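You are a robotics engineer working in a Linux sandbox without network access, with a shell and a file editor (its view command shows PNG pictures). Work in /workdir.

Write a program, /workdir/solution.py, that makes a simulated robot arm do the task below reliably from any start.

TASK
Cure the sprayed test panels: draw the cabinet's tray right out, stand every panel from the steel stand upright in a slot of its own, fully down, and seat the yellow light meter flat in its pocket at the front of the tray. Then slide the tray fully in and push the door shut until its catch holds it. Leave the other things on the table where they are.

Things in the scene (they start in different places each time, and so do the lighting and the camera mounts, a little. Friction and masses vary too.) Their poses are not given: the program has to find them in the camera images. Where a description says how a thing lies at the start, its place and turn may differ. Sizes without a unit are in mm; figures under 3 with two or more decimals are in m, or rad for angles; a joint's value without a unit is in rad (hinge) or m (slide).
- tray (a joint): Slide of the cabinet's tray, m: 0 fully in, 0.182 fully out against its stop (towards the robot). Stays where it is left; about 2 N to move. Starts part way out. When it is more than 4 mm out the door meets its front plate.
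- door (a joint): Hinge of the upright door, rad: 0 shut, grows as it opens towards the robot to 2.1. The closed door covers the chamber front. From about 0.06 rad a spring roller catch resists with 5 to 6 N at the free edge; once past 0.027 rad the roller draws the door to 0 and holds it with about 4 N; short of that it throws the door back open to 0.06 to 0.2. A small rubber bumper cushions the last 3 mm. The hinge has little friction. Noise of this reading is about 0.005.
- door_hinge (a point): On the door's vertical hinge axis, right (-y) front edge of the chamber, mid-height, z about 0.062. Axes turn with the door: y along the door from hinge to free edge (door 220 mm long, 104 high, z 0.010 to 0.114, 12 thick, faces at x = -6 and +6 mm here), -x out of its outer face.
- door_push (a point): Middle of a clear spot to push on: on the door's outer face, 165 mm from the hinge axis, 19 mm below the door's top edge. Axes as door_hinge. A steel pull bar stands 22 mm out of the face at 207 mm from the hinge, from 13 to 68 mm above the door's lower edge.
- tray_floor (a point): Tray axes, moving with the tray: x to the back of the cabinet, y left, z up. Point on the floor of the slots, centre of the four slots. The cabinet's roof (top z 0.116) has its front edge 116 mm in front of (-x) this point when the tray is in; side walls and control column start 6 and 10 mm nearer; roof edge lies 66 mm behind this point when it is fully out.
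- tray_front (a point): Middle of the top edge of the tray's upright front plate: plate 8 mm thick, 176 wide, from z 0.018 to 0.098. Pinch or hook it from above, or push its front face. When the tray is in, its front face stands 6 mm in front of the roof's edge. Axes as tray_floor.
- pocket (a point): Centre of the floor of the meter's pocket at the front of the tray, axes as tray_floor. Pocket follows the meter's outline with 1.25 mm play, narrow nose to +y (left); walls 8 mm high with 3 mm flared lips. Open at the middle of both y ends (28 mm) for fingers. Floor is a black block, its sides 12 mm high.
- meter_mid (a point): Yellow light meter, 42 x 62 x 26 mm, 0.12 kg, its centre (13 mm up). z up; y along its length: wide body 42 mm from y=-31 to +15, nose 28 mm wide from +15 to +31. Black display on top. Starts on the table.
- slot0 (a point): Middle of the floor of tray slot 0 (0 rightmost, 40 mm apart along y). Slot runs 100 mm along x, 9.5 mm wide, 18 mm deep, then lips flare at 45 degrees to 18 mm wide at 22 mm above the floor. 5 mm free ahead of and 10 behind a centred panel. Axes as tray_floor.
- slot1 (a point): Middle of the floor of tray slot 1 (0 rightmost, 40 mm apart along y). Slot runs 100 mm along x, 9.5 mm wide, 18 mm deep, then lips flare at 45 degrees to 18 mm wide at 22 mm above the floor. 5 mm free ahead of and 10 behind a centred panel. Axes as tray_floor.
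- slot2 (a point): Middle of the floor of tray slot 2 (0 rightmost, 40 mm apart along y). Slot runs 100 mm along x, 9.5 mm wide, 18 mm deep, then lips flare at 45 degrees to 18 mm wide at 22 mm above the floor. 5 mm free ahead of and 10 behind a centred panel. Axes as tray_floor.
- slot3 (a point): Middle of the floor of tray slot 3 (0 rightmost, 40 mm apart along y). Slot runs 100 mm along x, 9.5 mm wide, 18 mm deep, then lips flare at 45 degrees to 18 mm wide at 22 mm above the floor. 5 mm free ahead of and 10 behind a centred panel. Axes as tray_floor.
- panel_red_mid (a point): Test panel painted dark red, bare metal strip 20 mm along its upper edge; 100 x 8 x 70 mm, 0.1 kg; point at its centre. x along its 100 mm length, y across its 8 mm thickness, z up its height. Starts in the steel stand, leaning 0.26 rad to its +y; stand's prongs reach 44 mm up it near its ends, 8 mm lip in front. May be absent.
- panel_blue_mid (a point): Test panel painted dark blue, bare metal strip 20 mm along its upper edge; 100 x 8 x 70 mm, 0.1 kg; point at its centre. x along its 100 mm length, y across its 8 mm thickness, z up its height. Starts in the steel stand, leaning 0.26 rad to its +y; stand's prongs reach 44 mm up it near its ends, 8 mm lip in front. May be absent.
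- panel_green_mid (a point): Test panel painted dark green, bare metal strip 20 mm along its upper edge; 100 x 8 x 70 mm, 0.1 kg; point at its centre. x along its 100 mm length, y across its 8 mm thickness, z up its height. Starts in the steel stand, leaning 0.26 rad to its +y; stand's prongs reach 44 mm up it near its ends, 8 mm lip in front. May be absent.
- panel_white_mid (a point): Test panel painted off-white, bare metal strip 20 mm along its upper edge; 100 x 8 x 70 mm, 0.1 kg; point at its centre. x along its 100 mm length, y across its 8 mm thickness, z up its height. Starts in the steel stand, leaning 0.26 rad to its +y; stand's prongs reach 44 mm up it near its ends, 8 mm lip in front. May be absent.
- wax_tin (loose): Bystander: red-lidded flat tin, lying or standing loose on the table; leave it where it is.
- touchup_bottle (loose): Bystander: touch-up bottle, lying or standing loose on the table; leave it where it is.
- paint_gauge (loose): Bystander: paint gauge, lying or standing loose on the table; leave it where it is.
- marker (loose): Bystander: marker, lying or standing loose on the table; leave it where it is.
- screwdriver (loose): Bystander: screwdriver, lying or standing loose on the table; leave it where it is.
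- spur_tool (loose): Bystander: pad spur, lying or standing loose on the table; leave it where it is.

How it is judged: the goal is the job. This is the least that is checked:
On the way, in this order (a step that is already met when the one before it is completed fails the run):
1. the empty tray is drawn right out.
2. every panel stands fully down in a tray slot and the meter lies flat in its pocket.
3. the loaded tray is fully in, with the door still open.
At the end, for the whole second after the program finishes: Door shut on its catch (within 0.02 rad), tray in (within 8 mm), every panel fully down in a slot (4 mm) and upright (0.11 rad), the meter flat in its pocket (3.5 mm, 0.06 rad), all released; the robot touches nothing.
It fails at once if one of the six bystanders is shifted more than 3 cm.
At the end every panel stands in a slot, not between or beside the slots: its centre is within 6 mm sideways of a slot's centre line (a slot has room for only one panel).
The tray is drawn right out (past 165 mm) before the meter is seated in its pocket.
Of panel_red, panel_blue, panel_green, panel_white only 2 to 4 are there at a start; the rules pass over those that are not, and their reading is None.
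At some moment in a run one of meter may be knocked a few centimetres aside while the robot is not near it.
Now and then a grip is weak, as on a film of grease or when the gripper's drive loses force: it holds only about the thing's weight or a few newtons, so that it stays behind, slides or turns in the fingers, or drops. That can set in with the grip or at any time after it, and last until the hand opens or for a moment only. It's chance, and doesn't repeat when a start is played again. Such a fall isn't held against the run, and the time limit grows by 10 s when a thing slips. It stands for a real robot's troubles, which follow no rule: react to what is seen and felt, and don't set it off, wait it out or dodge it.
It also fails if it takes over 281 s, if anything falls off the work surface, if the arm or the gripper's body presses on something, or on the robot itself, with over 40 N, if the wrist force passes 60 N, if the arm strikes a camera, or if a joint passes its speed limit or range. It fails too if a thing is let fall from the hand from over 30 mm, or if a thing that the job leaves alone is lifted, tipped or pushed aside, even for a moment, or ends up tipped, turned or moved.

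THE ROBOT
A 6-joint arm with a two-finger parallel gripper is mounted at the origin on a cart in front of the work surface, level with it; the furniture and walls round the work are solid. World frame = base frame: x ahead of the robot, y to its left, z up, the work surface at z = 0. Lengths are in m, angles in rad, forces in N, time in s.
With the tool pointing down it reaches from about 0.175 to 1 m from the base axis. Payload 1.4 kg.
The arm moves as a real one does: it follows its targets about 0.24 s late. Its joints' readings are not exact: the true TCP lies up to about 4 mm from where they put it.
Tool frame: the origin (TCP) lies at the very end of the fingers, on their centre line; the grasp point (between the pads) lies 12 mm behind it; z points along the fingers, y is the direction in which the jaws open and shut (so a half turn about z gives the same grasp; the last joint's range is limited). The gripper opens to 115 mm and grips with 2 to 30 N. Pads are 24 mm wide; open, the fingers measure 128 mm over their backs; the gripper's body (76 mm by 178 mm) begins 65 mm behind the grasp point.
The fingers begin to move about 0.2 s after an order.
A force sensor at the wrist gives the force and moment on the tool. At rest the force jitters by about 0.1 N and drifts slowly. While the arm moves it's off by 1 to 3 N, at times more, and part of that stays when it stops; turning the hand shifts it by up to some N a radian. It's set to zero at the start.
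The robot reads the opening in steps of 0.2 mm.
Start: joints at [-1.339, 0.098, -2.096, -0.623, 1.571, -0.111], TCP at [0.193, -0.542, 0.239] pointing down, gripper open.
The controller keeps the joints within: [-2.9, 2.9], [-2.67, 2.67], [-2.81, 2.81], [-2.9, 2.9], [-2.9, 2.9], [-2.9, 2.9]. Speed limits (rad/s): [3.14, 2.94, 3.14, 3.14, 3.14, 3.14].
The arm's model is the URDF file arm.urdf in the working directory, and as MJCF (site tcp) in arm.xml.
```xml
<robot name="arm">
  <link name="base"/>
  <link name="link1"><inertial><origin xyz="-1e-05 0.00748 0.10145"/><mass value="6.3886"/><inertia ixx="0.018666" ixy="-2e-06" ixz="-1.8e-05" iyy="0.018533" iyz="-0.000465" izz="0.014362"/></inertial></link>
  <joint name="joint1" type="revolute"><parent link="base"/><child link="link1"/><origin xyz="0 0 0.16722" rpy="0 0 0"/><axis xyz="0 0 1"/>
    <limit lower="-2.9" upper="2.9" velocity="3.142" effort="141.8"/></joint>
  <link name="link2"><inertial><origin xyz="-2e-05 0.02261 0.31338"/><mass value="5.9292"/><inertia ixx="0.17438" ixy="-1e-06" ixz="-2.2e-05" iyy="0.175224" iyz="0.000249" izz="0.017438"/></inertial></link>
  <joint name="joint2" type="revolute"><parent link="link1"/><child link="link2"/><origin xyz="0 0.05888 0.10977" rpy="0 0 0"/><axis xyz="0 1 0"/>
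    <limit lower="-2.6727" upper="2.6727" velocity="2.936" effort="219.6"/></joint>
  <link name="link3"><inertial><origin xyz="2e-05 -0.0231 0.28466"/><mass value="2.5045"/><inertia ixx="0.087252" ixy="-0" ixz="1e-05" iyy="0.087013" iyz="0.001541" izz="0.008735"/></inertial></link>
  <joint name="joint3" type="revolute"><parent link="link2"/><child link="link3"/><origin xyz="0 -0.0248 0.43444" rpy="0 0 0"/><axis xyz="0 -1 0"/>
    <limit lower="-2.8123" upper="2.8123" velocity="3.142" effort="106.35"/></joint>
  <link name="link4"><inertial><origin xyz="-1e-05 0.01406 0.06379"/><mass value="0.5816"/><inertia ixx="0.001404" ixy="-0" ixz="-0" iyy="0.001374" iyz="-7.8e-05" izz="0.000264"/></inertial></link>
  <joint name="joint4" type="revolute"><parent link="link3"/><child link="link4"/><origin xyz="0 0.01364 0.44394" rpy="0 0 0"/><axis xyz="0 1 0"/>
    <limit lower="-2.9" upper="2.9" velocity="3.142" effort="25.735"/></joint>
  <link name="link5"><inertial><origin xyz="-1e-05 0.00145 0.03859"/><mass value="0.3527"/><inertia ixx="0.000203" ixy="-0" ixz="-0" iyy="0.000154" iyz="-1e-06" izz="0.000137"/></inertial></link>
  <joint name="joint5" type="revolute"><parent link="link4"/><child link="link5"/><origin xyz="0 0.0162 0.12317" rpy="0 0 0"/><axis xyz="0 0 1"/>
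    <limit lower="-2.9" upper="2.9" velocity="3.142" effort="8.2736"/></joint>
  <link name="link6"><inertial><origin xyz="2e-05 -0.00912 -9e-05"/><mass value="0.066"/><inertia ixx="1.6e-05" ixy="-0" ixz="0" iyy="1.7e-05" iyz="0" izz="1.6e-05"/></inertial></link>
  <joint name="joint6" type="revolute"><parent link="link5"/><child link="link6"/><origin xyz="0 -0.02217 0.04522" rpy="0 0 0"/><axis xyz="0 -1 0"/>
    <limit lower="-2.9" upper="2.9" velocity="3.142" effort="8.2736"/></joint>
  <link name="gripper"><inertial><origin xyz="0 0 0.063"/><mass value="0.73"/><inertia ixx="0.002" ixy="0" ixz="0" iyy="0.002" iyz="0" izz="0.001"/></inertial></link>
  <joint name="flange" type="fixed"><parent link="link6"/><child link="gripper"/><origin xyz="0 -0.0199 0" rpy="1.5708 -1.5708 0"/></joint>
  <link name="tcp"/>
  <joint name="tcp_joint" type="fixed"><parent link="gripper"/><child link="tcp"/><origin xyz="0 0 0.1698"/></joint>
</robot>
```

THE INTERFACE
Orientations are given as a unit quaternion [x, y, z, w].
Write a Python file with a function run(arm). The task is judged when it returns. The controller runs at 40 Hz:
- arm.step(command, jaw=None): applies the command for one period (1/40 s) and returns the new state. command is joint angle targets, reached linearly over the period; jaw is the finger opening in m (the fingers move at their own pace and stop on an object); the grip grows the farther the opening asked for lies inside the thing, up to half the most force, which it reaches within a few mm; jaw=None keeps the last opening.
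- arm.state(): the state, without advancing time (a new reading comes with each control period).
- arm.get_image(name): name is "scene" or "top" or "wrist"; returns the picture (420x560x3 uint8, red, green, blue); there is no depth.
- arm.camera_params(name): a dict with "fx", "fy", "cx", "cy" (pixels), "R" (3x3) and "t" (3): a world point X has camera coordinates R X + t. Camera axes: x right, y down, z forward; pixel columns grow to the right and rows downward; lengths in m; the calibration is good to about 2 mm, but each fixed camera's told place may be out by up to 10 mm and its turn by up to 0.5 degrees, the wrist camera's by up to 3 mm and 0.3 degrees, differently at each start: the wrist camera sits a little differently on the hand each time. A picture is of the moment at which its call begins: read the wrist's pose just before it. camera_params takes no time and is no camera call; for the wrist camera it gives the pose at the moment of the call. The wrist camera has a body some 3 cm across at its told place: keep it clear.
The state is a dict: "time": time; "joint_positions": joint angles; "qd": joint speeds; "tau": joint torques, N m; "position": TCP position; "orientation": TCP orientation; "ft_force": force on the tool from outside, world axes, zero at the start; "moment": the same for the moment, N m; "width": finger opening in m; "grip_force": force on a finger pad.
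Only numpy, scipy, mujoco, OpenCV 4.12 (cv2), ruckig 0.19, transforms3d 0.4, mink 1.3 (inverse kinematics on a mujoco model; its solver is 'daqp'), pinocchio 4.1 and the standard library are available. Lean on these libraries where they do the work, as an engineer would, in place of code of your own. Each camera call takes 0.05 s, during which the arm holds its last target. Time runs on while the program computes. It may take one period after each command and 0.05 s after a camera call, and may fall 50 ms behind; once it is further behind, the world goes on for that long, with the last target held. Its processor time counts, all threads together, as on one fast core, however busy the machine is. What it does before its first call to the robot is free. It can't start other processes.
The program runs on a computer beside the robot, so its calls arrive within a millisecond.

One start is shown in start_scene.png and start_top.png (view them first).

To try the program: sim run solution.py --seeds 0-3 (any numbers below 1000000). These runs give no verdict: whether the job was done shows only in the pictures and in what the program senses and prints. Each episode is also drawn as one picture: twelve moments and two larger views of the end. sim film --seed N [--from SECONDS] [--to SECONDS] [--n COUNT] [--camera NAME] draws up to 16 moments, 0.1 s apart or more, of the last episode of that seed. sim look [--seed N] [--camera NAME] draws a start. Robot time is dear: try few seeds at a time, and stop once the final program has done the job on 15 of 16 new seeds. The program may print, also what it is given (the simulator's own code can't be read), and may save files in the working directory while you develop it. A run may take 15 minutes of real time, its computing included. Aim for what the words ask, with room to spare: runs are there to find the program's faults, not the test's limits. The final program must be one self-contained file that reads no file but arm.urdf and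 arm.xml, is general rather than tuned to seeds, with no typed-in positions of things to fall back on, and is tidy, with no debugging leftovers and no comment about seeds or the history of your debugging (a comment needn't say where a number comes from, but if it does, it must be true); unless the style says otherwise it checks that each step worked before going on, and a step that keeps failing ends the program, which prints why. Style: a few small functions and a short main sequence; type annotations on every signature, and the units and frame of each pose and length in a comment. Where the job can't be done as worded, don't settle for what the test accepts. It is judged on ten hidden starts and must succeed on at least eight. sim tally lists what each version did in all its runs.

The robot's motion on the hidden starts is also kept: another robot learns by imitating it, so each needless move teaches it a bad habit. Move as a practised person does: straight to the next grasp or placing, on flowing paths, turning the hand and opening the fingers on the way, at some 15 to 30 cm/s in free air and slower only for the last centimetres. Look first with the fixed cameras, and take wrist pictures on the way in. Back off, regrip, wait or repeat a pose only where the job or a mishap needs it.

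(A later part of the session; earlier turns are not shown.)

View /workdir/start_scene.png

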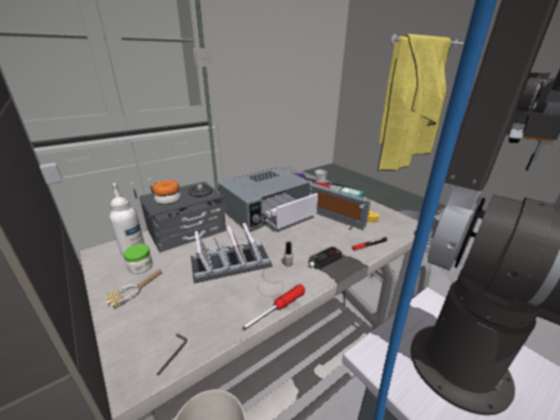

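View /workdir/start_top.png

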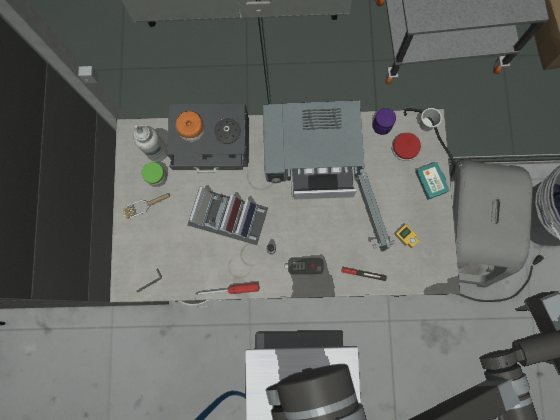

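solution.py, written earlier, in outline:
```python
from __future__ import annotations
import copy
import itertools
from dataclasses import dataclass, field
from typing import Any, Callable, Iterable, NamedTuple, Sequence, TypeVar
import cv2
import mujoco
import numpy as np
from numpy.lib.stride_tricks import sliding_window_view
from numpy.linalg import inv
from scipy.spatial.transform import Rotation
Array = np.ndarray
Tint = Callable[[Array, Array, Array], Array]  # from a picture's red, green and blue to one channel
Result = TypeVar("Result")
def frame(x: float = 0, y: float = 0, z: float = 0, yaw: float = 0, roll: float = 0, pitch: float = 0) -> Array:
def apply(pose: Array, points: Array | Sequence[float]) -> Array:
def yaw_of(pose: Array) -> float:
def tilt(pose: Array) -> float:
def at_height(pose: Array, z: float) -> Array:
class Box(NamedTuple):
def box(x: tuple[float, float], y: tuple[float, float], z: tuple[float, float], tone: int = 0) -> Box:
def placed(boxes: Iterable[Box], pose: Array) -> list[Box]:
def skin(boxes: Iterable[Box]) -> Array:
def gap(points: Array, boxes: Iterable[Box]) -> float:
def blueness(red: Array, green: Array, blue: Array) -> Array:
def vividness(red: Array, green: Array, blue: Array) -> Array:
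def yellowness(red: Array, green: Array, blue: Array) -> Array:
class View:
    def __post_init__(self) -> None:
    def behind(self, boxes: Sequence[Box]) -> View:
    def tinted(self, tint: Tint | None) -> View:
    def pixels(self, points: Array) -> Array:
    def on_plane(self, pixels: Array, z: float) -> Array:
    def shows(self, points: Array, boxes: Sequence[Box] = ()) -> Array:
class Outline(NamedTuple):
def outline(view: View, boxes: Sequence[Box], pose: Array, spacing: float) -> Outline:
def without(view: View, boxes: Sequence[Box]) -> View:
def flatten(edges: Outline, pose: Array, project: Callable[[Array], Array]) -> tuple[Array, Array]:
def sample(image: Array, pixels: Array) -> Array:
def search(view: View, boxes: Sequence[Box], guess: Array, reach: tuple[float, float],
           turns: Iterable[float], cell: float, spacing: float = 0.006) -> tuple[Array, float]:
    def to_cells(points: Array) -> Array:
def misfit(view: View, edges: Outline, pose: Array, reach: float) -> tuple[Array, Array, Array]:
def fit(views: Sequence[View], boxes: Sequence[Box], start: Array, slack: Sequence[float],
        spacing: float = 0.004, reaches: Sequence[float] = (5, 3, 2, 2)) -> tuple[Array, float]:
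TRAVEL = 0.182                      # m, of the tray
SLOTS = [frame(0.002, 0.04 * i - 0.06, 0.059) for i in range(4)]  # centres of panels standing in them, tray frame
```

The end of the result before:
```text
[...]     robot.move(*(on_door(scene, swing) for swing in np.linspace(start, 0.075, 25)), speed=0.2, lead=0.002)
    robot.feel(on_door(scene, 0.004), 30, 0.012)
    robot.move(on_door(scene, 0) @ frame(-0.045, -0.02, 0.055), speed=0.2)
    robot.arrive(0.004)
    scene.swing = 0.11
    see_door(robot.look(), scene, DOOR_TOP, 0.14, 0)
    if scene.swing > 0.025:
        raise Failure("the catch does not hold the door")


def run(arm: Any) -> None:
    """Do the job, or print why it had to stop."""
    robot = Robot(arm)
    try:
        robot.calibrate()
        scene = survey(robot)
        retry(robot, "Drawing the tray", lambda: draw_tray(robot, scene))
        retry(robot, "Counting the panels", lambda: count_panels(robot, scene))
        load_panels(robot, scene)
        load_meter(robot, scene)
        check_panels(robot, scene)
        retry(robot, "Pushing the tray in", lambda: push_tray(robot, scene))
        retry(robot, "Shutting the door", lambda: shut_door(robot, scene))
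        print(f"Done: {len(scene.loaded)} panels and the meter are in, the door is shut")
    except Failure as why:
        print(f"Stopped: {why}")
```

```bash
cd /workdir; sim run solution.py --seeds 100-105
```

```text
seed 100: ran (59.03 s, 0.11 s of it while the program computed)
  peaks (forces smoothed over 0.04 s; joint_speed as a share of its limit): {'wrist_N': 24.05, 'joint_speed': 0.41}
  printed:
    Done: 4 panels and the meter are in, the door is shut
seed 101: ran (49.98 s, 0.23 s of it while the program computed)
  peaks (forces smoothed over 0.04 s; joint_speed as a share of its limit): {'wrist_N': 26.7, 'joint_speed': 0.27}
  printed:
    Done: 3 panels and the meter are in, the door is shut
seed 102: ran (43.43 s, 0.1 s of it while the program computed)
  peaks (forces smoothed over 0.04 s; joint_speed as a share of its limit): {'wrist_N': 27.65, 'joint_speed': 0.33}
  printed:
    Weak grip: gripping again
    Done: 2 panels and the meter are in, the door is shut
seed 103: ran (50.98 s, 0.07 s of it while the program computed)
  peaks (forces smoothed over 0.04 s; joint_speed as a share of its limit): {'wrist_N': 23.73, 'joint_speed': 0.46}
  printed:
    Weak grip: gripping again
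    Done: 2 panels and the meter are in, the door is shut
seed 104: ran (60.4 s)
  peaks (forces smoothed over 0.04 s; joint_speed as a share of its limit): {'wrist_N': 26.35, 'joint_speed': 0.29}
  printed:
    Weak grip: gripping again
    Done: 4 panels and the meter are in, the door is shut
seed 105: ran (55.98 s, 0.15 s of it while the program computed)
  peaks (forces smoothed over 0.04 s; joint_speed as a share of its limit): {'wrist_N': 21.62, 'joint_speed': 0.58}
  printed:
    Done: 3 panels and the meter are in, the door is shut
seed 100 drawn, picture: /workdir/pics/film_78_100.png
seed 101 drawn, picture: /workdir/pics/film_78_101.png
seed 102 drawn, picture: /workdir/pics/film_78_102.png
seed 103 drawn, picture: /workdir/pics/film_78_103.png
seed 104 drawn, picture: /workdir/pics/film_78_104.png
seed 105 drawn, picture: /workdir/pics/film_78_105.png
6 run
```

```bash
cd /workdir; cat > cs.py <<'P'
import sys,subprocess,glob,cv2,numpy as np,os
rows=[]
for a in sys.argv[1:]:
    s,T=a.split(':');T=float(T)
    f=subprocess.run(f'sim film --seed {s} --from {T-11.4:.1f} --to {T-9.0:.1f} --n 4 --camera wrist',shell=True,capture_output=True,text=True).stdout.split()[-1]
    p=cv2.imread(f);e=cv2.imread(max(glob.glob(f'pics/film_*_{s}.png'),key=os.path.getmtime))[675:]
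    h=300;r=np.hstack([cv2.resize(x,(int(x.shape[1]*h/x.shape[0]),h)) for x in (p if p.shape[0]<300 else np.hstack([p[:p.shape[0]//2],p[p.shape[0]//2:]]),e[:,:600],e[60:340,690:1110])])
    cv2.putText(r,s,(5,50),0,.9,(0,255,255),2);rows.append(r)
cv2.imwrite('m.png',np.vstack(rows));print(np.vstack(rows).shape)
P
python cs.py 100:59.03 101:49.98 102:43.43 103:50.98 104:60.4 105:55.98
```

View /workdir/m.png

```text
(1800, 2450, 3)
```

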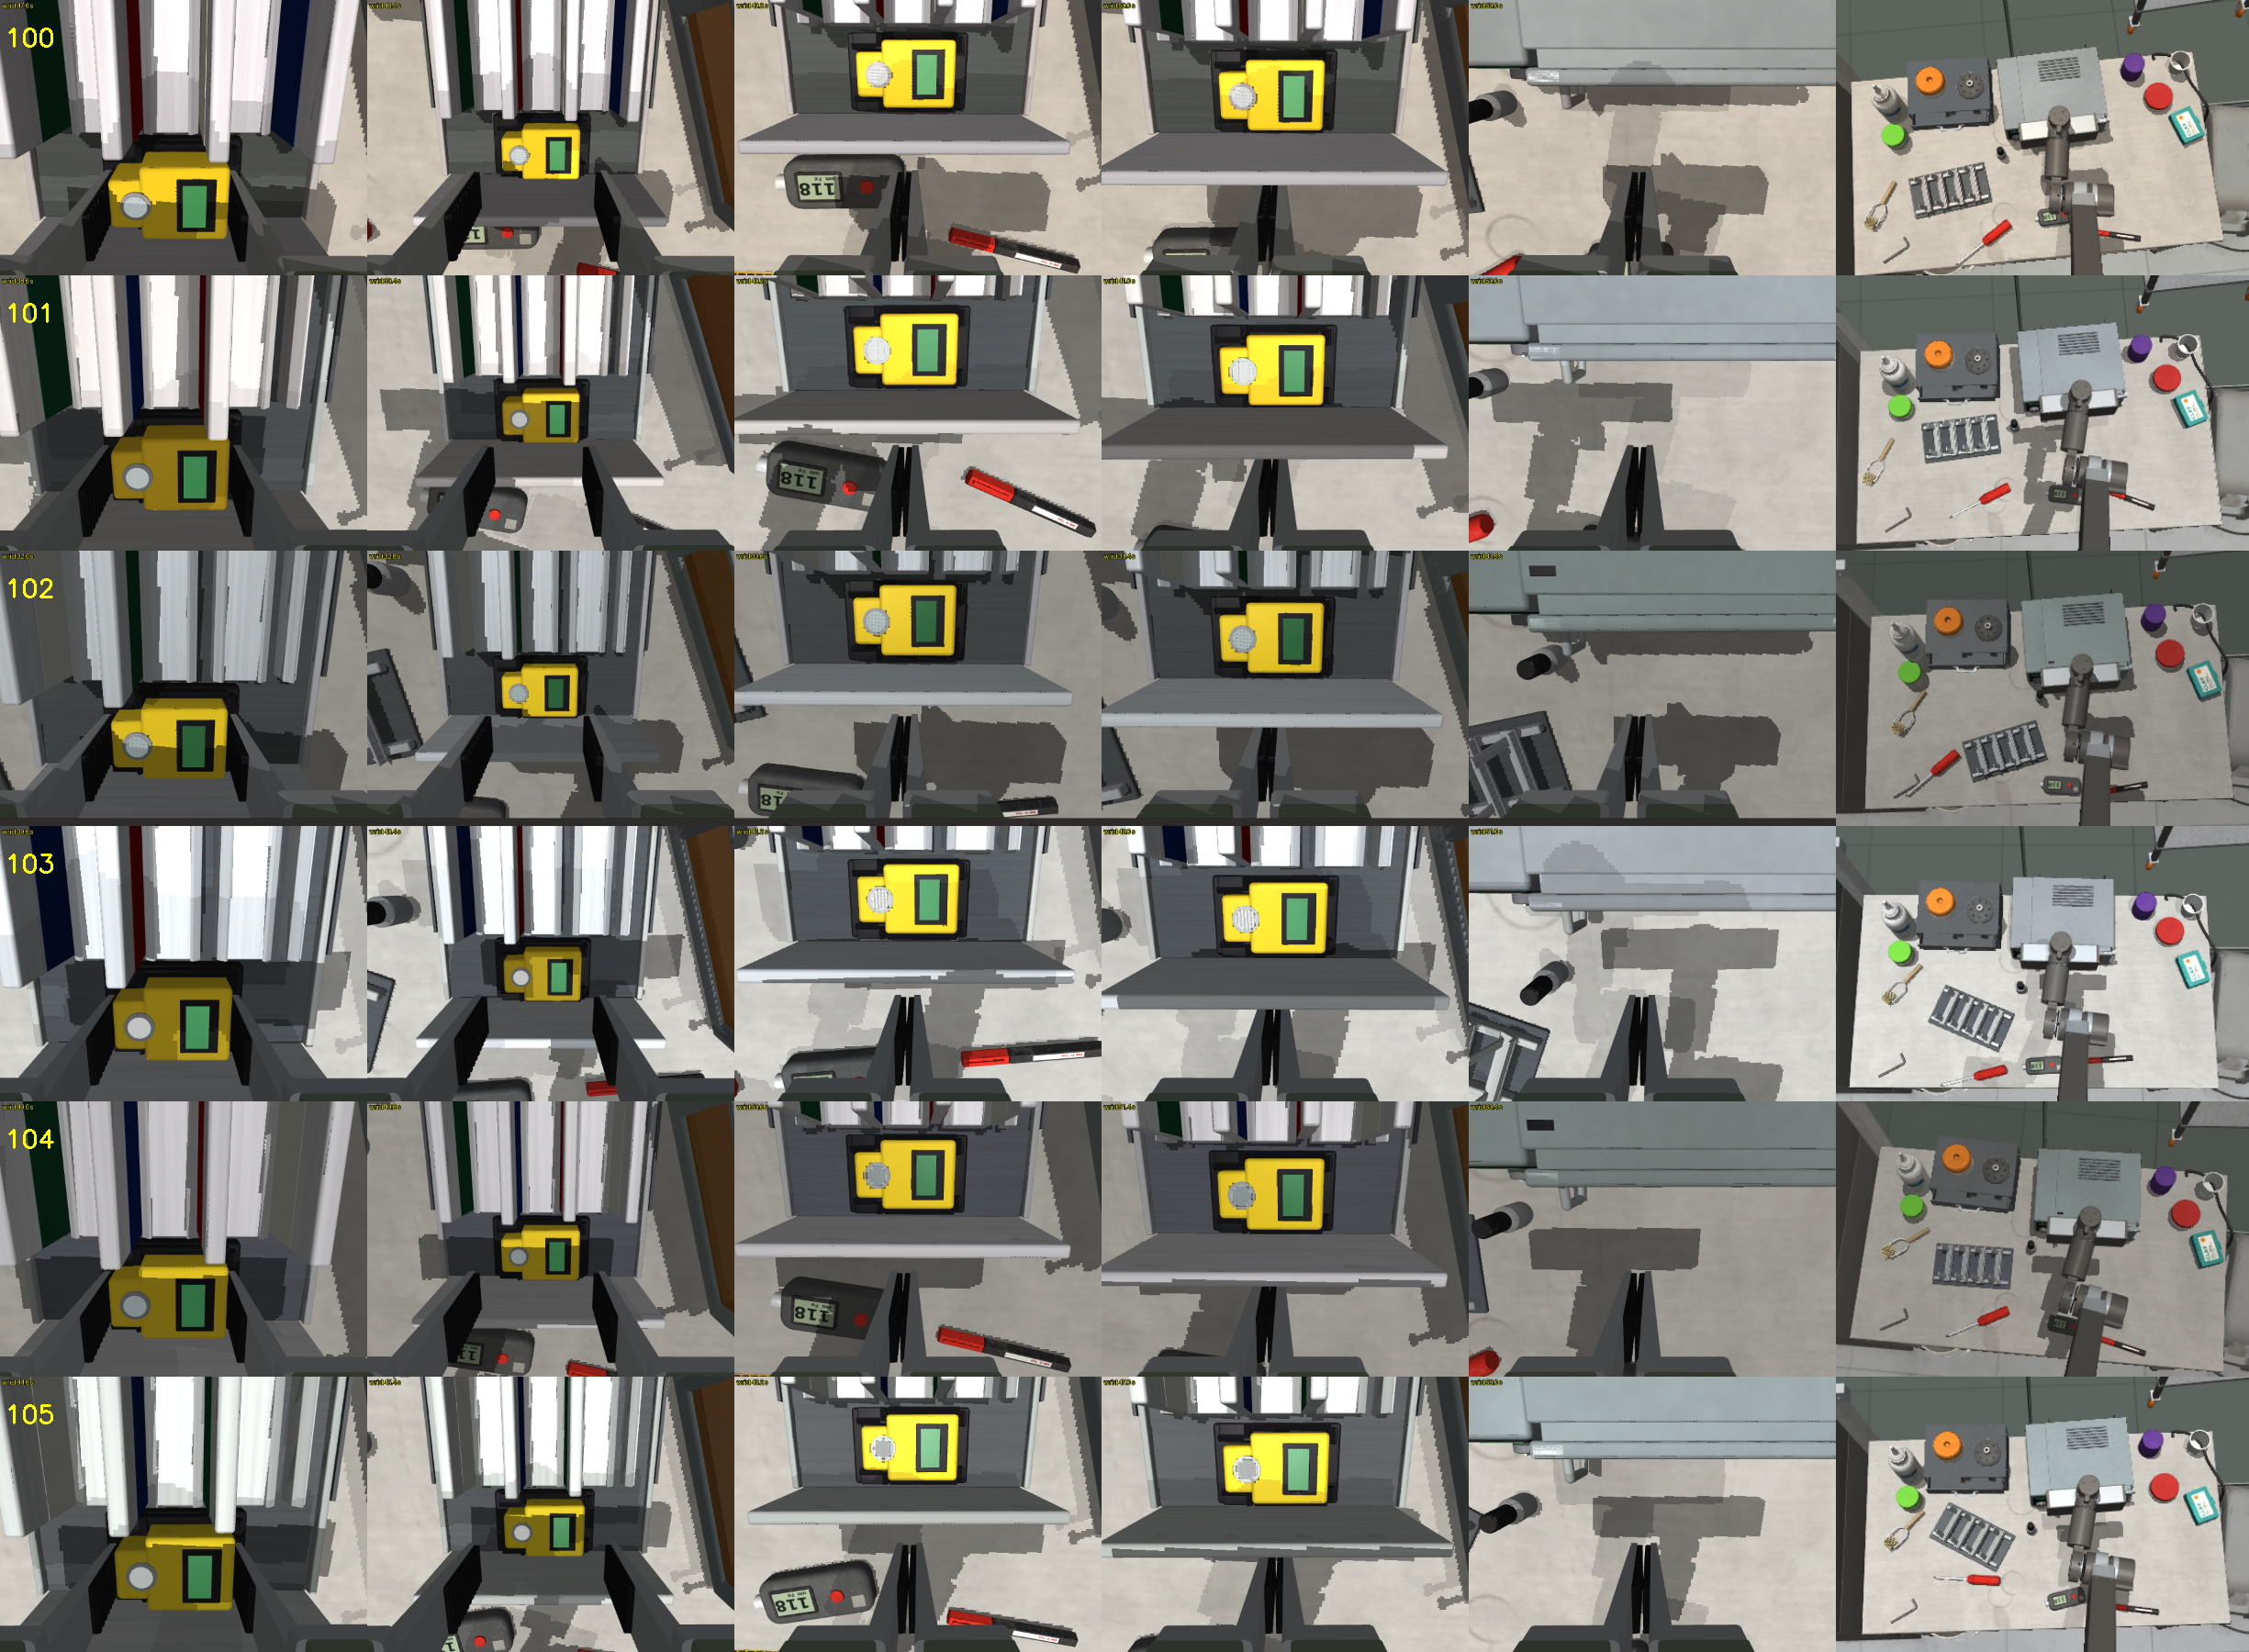

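```bash
cd /workdir; sim run solution.py --seeds 106-110 | tee o2.txt | grep -v drawn; python cs.py $(sed -n 's/^seed \([0-9]*\): ran (\([0-9.]*\) s.*/\1:\2/p' o2.txt)
```

View /workdir/m.png

```text
seed 106: ran (49.73 s, 0.18 s of it while the program computed)
  peaks (forces smoothed over 0.04 s; joint_speed as a share of its limit): {'wrist_N': 20.62, 'joint_speed': 0.31}
  printed:
    Done: 3 panels and the meter are in, the door is shut
seed 107: ran (46.61 s, 0.06 s of it while the program computed)
  peaks (forces smoothed over 0.04 s; joint_speed as a share of its limit): {'wrist_N': 31.41, 'joint_speed': 0.22}
  printed:
    Weak grip: gripping again
    Weak grip: gripping again
    Done: 2 panels and the meter are in, the door is shut
seed 108: ran (66.23 s, 0.13 s of it while the program computed)
  peaks (forces smoothed over 0.04 s; joint_speed as a share of its limit): {'wrist_N': 21.53, 'joint_speed': 0.47}
  printed:
    Weak grip: gripping again
    Done: 4 panels and the meter are in, the door is shut
seed 109: ran (42.22 s, 0.12 s of it while the program computed)
  peaks (forces smoothed over 0.04 s; joint_speed as a share of its limit): {'wrist_N': 21.44, 'joint_speed': 0.31}
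  printed:
    Done: 2 panels and the meter are in, the door is shut
seed 110: ran (39.96 s, 0.08 s of it while the program computed)
  peaks (forces smoothed over 0.04 s; joint_speed as a share of its limit): {'wrist_N': 24.55, 'joint_speed': 0.28}
  printed:
    Done: 2 panels and the meter are in, the door is shut
5 run
(1500, 2450, 3)
```

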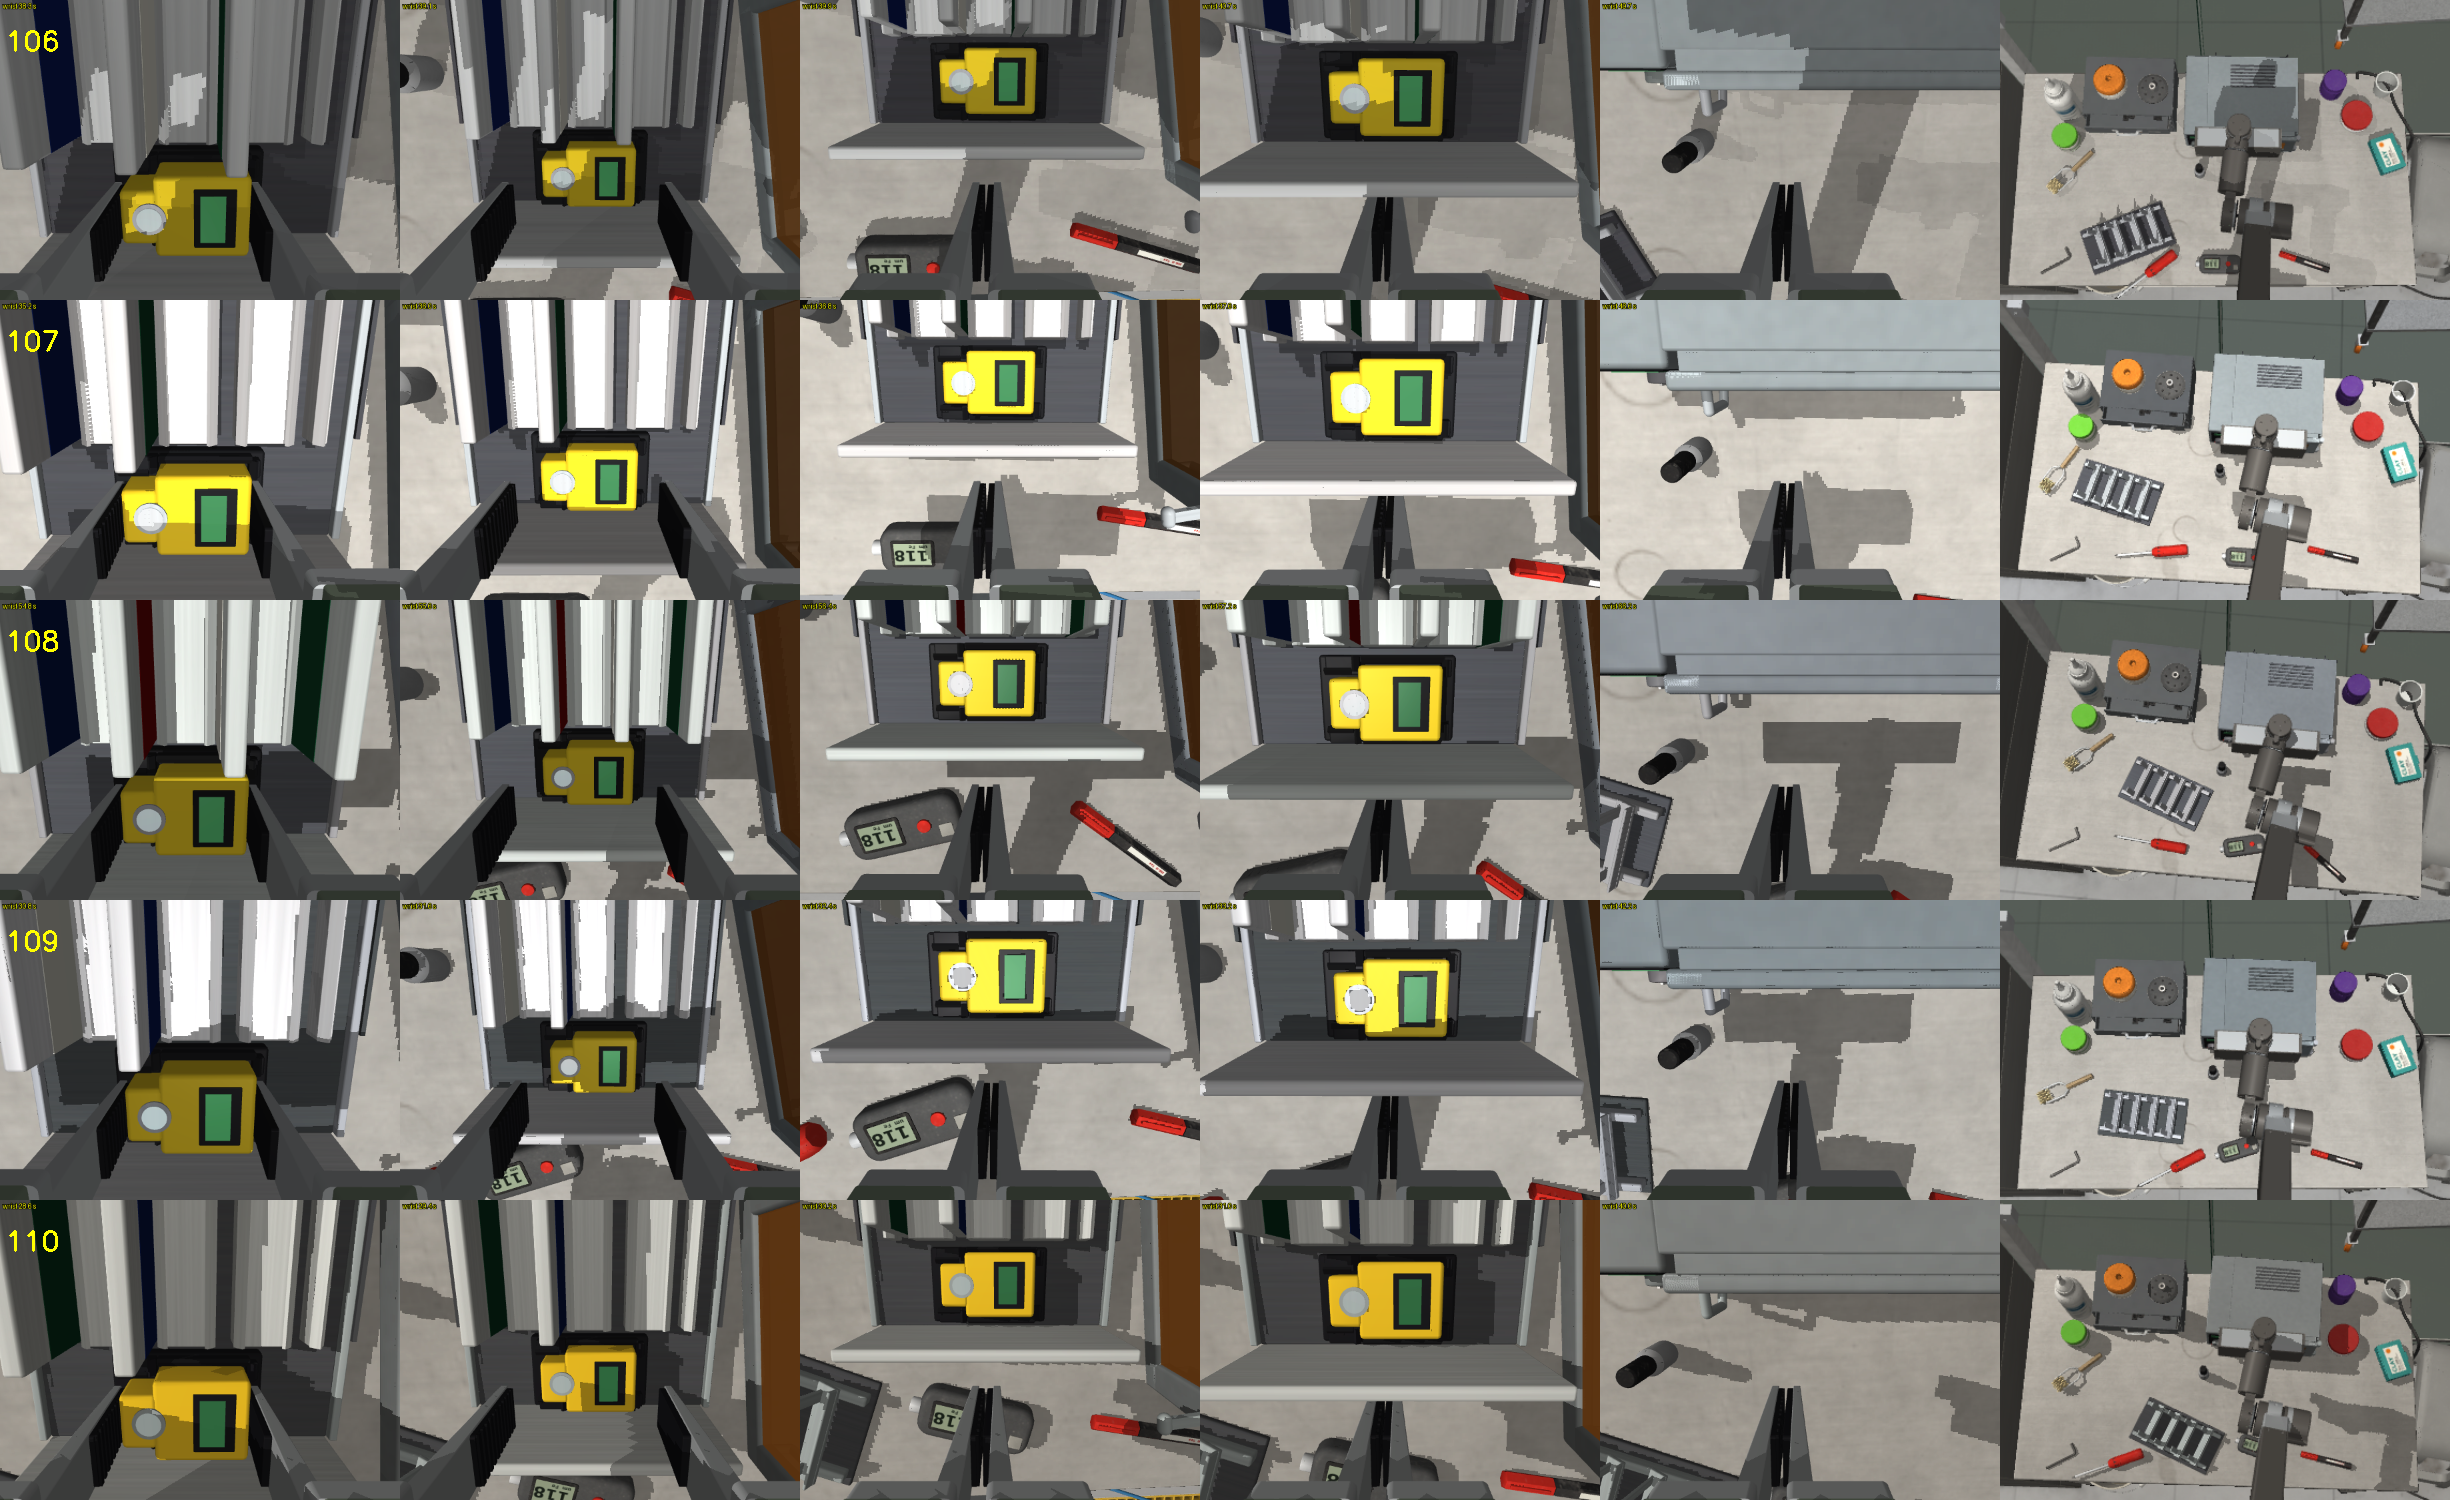

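```bash
cd /workdir; cat > rr.py <<'P'
from solution import *
import pickle,glob
for f in sorted(glob.glob('d/r*.pkl'),key=lambda s:int(s[3:-4])):
    pics,log,fits_=pickle.load(open(f,'rb'))
    S=[x for x in fits_ if x[2]=='survey'];D=[x for x in fits_ if x[2]=='see_door']
    if len(S)<5: continue
    cab=S[1][8][0];sc=Scene(cab,S[3][8][0],TRAVEL,yaw_of(inv(cab)@D[0][8][0]))
    n,p,im,st=[x for x in pics if x[0]=='top'][:2][-1]
    P=np.eye(4);P[:3,:3]=p['R'];P[:3,3]=p['t'];K=np.array([[p['fx'],0,p['cx']],[0,p['fy'],p['cy']],[0,0,1]])
    m=see_meter(View(im,K,inv(P)),0);h=m@METER_KIND.final[0].pose;so=sc.solids()
    if not fits(h,.08,so,.03): print(f,'wrist %.2f'%wrist_angle(h),'bulk gap %.4f tips %.4f'%(gap(skin(placed(BULK,h)),so),gap(skin(placed(fingers(.08),h)),so)),'flipped at pocket %.2f'%wrist_angle(cab@POCKET@frame(yaw=np.pi)))
P
python rr.py; ls d/r*.pkl | wc -l
```

```text
d/r4.pkl wrist -1.51 bulk gap 0.0000 tips 0.0178 flipped at pocket 2.83
d/r5.pkl wrist -2.85 bulk gap 0.0216 tips 0.0646 flipped at pocket 2.84
d/r7.pkl wrist -1.12 bulk gap 0.0000 tips 0.0000 flipped at pocket 2.93
d/r12.pkl wrist -1.68 bulk gap 0.0000 tips 0.0120 flipped at pocket 2.82
d/r17.pkl wrist 1.49 bulk gap 0.0000 tips 0.0270 flipped at pocket 2.85
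d/r18.pkl wrist 2.08 bulk gap 0.0000 tips 0.0339 flipped at pocket 2.95
d/r28.pkl wrist -0.57 bulk gap 0.0022 tips 0.0282 flipped at pocket 2.77
d/r32.pkl wrist -2.94 bulk gap 0.0127 tips 0.0378 flipped at pocket 2.83
33
```

```bash
cd /workdir; sim run solution.py --seeds 111-115 | tee o2.txt | grep -v drawn; python cs.py $(sed -n 's/^seed \([0-9]*\): ran (\([0-9.]*\) s.*/\1:\2/p' o2.txt); sim tally
```

View /workdir/m.png

```text
seed 111: ran (41.65 s, 0.05 s of it while the program computed)
  peaks (forces smoothed over 0.04 s; joint_speed as a share of its limit): {'wrist_N': 27.7, 'joint_speed': 0.56}
  printed:
    Done: 2 panels and the meter are in, the door is shut
seed 112: ran (49.58 s)
  peaks (forces smoothed over 0.04 s; joint_speed as a share of its limit): {'wrist_N': 24.04, 'joint_speed': 0.31}
  printed:
    Done: 3 panels and the meter are in, the door is shut
seed 113: ran (64.95 s)
  peaks (forces smoothed over 0.04 s; joint_speed as a share of its limit): {'wrist_N': 26.11, 'joint_speed': 0.56}
  printed:
    Done: 4 panels and the meter are in, the door is shut
seed 114: ran (50.65 s, 0.1 s of it while the program computed)
  peaks (forces smoothed over 0.04 s; joint_speed as a share of its limit): {'wrist_N': 27.99, 'joint_speed': 0.32}
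  printed:
    Done: 3 panels and the meter are in, the door is shut
seed 115: ran (46.29 s, 0.09 s of it while the program computed)
  peaks (forces smoothed over 0.04 s; joint_speed as a share of its limit): {'wrist_N': 22.74, 'joint_speed': 0.53}
  printed:
    Done: 2 panels and the meter are in, the door is shut
5 run
(1500, 2450, 3)
versions 1-4: 27 runs
version 5, devsol.py: 2 runs, on seeds 0-1; peak wrist force 37 N, highest fall 0 mm, largest shift of a thing to be left alone 0 mm
version 6, devsol.py: 4 runs, on seeds 1-4; peak wrist force 25 N, highest fall 1 mm, largest shift of a thing to be left alone 0 mm
version 7, devsol.py: 8 runs, on seeds 5-12; peak wrist force 35 N, highest fall 2 mm, largest shift of a thing to be left alone 0 mm
version 8, devsol.py: 4 runs, on seeds 2,7,11,13; peak wrist force 27 N, highest fall 2 mm, largest shift of a thing to be left alone 0 mm
version 9, devsol.py: 4 runs, on seeds 14-17; peak wrist force 17 N, highest fall 88 mm, largest shift of a thing to be left alone 2 mm
version 10, devsol.py: 6 runs, on seeds 14-19; peak wrist force 29 N, highest fall 88 mm, largest shift of a thing to be left alone 8 mm
version 11, devsol.py: 3 runs, on seeds 20-22; peak wrist force 30 N, highest fall 117 mm, largest shift of a thing to be left alone 0 mm
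version 12, devsol.py: 4 runs, on seeds 23-26; peak wrist force 30 N, highest fall 72 mm, largest shift of a thing to be left alone 124 mm
version 13, devsol.py: 2 runs, on seeds 25-26; peak wrist force 66 N, highest fall 53 mm, largest shift of a thing to be left alone 0 mm
version 14, devsol.py: 4 runs, on seeds 25,27-29; peak wrist force 33 N, highest fall 1 mm, largest shift of a thing to be left alone 0 mm
version 15, devsol.py: 4 runs, on seeds 25,30-32; peak wrist force 35 N, highest fall 0 mm, largest shift of a thing to be left alone 0 mm
version 16, solution.py as it stands: 16 runs, on seeds 100-115; peak wrist force 31 N, highest fall 0 mm, largest shift of a thing to be left alone 0 mm
```

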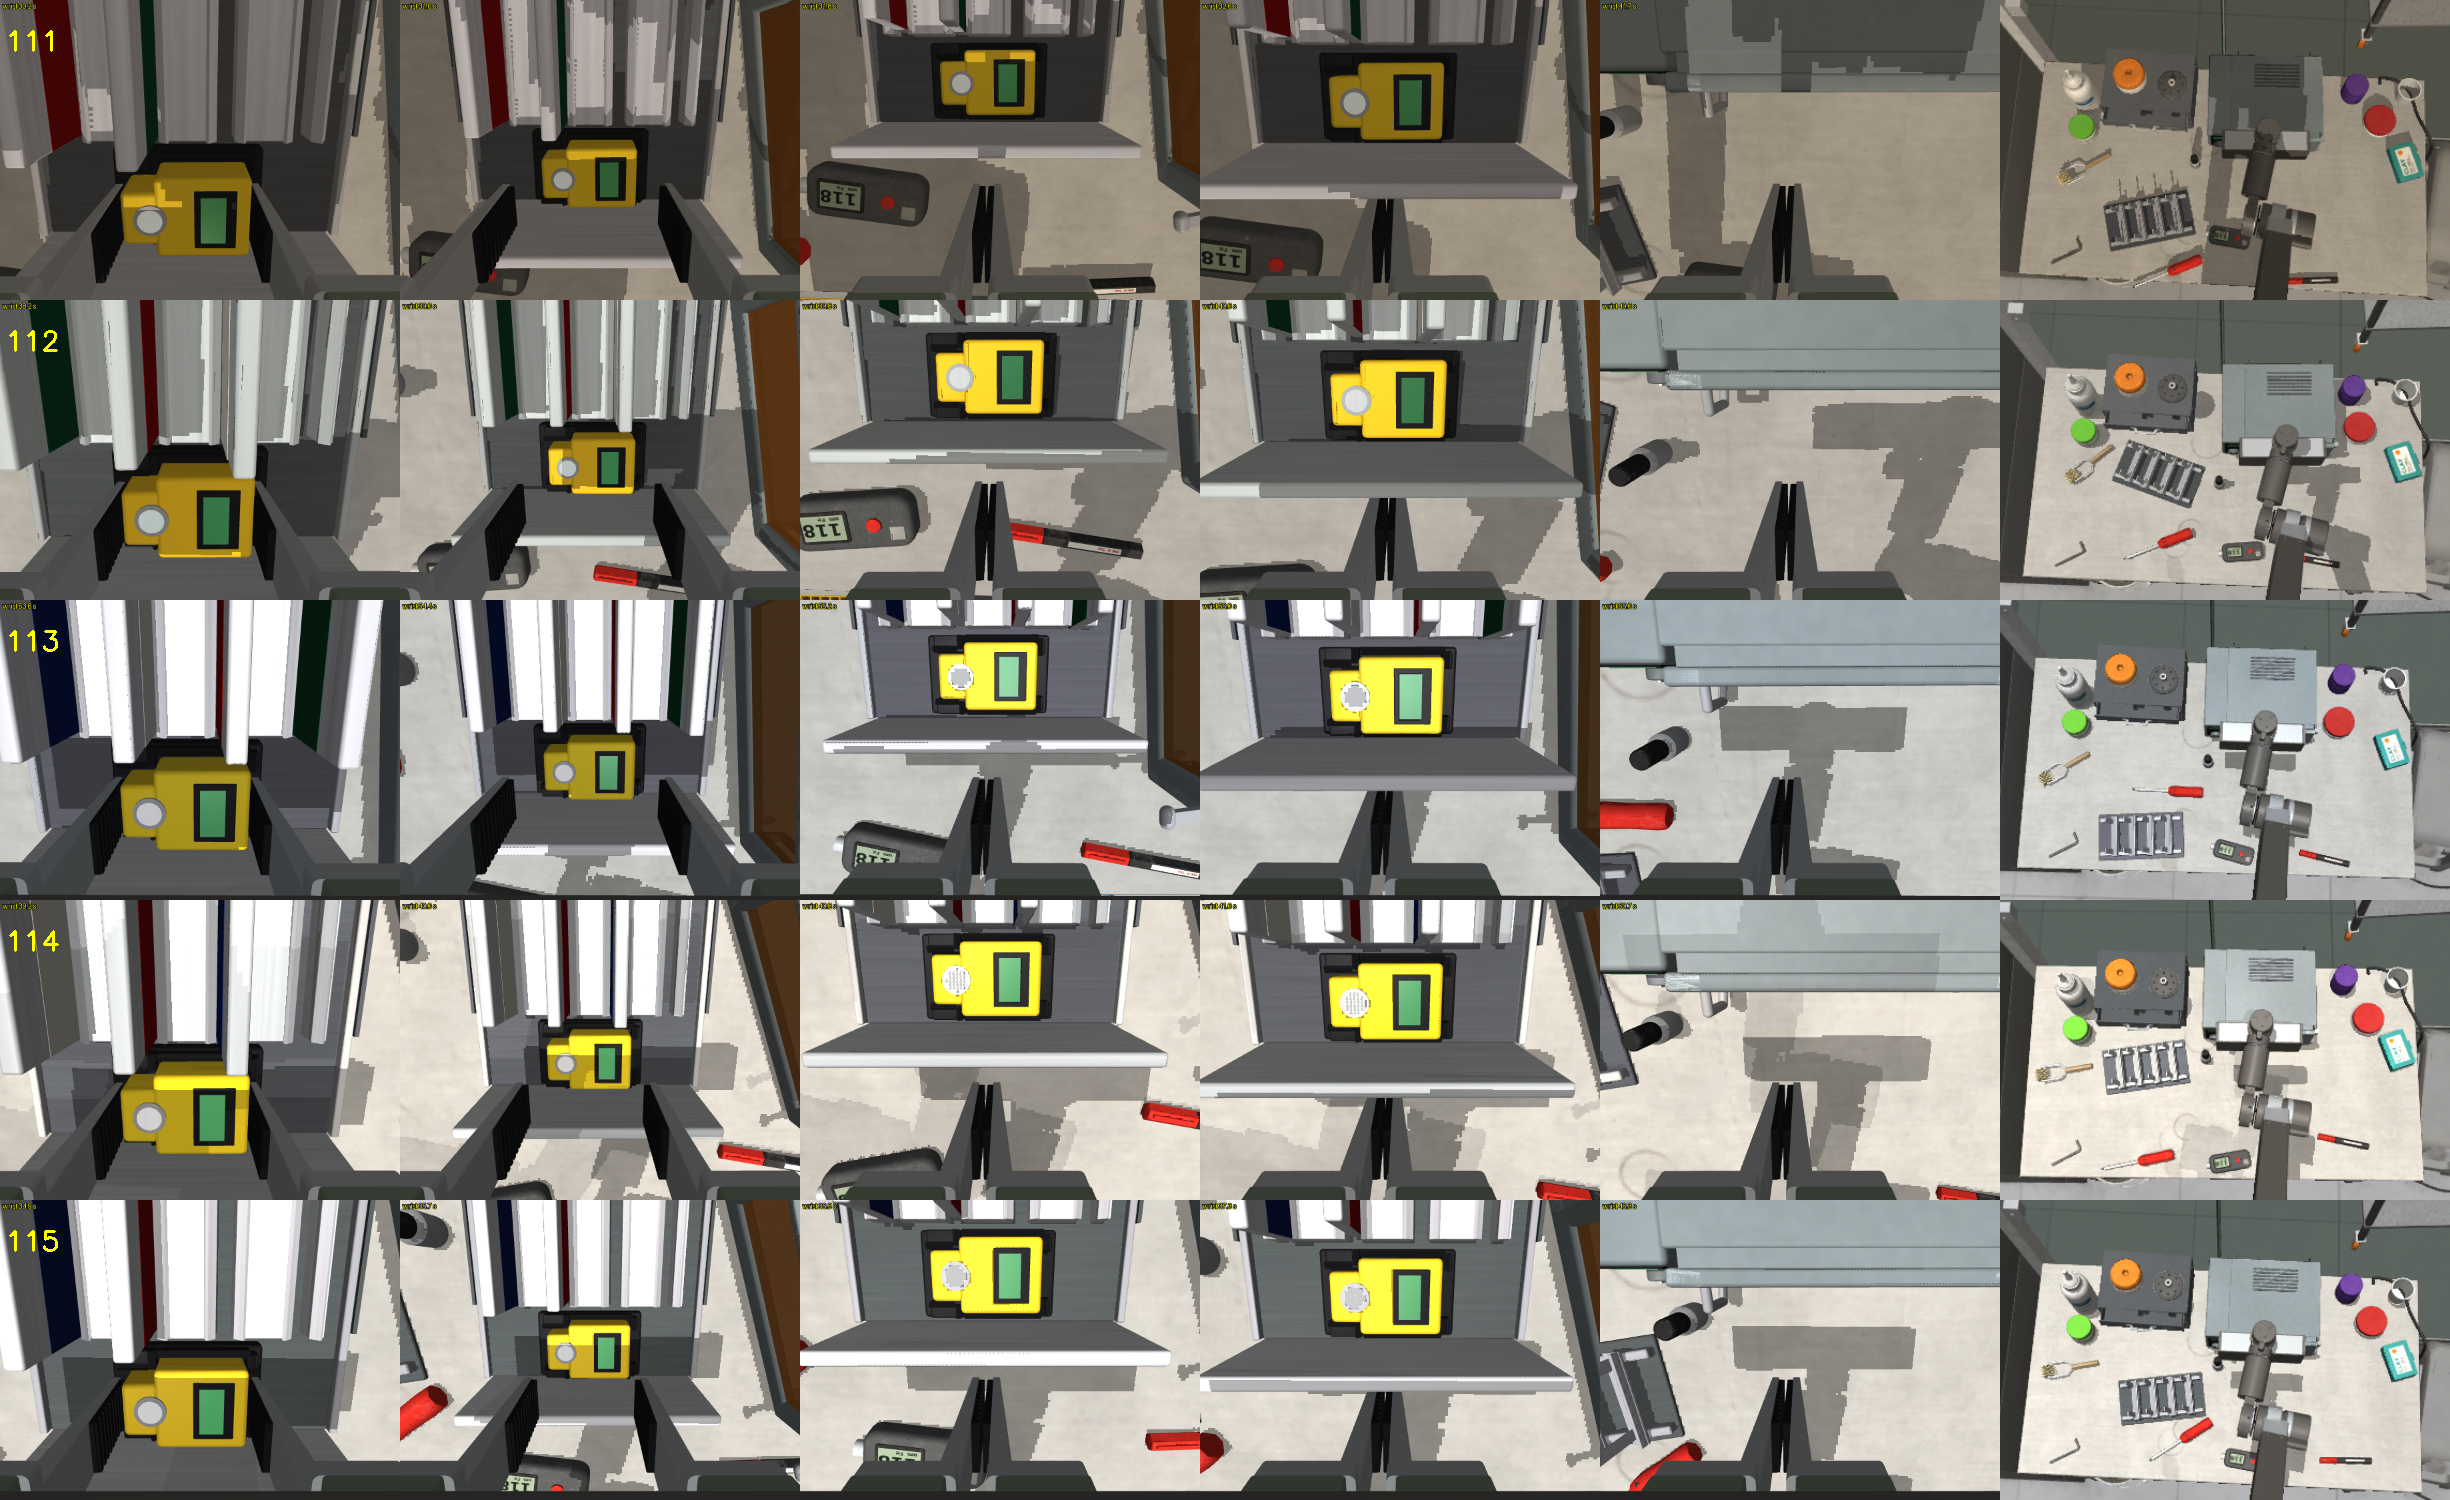

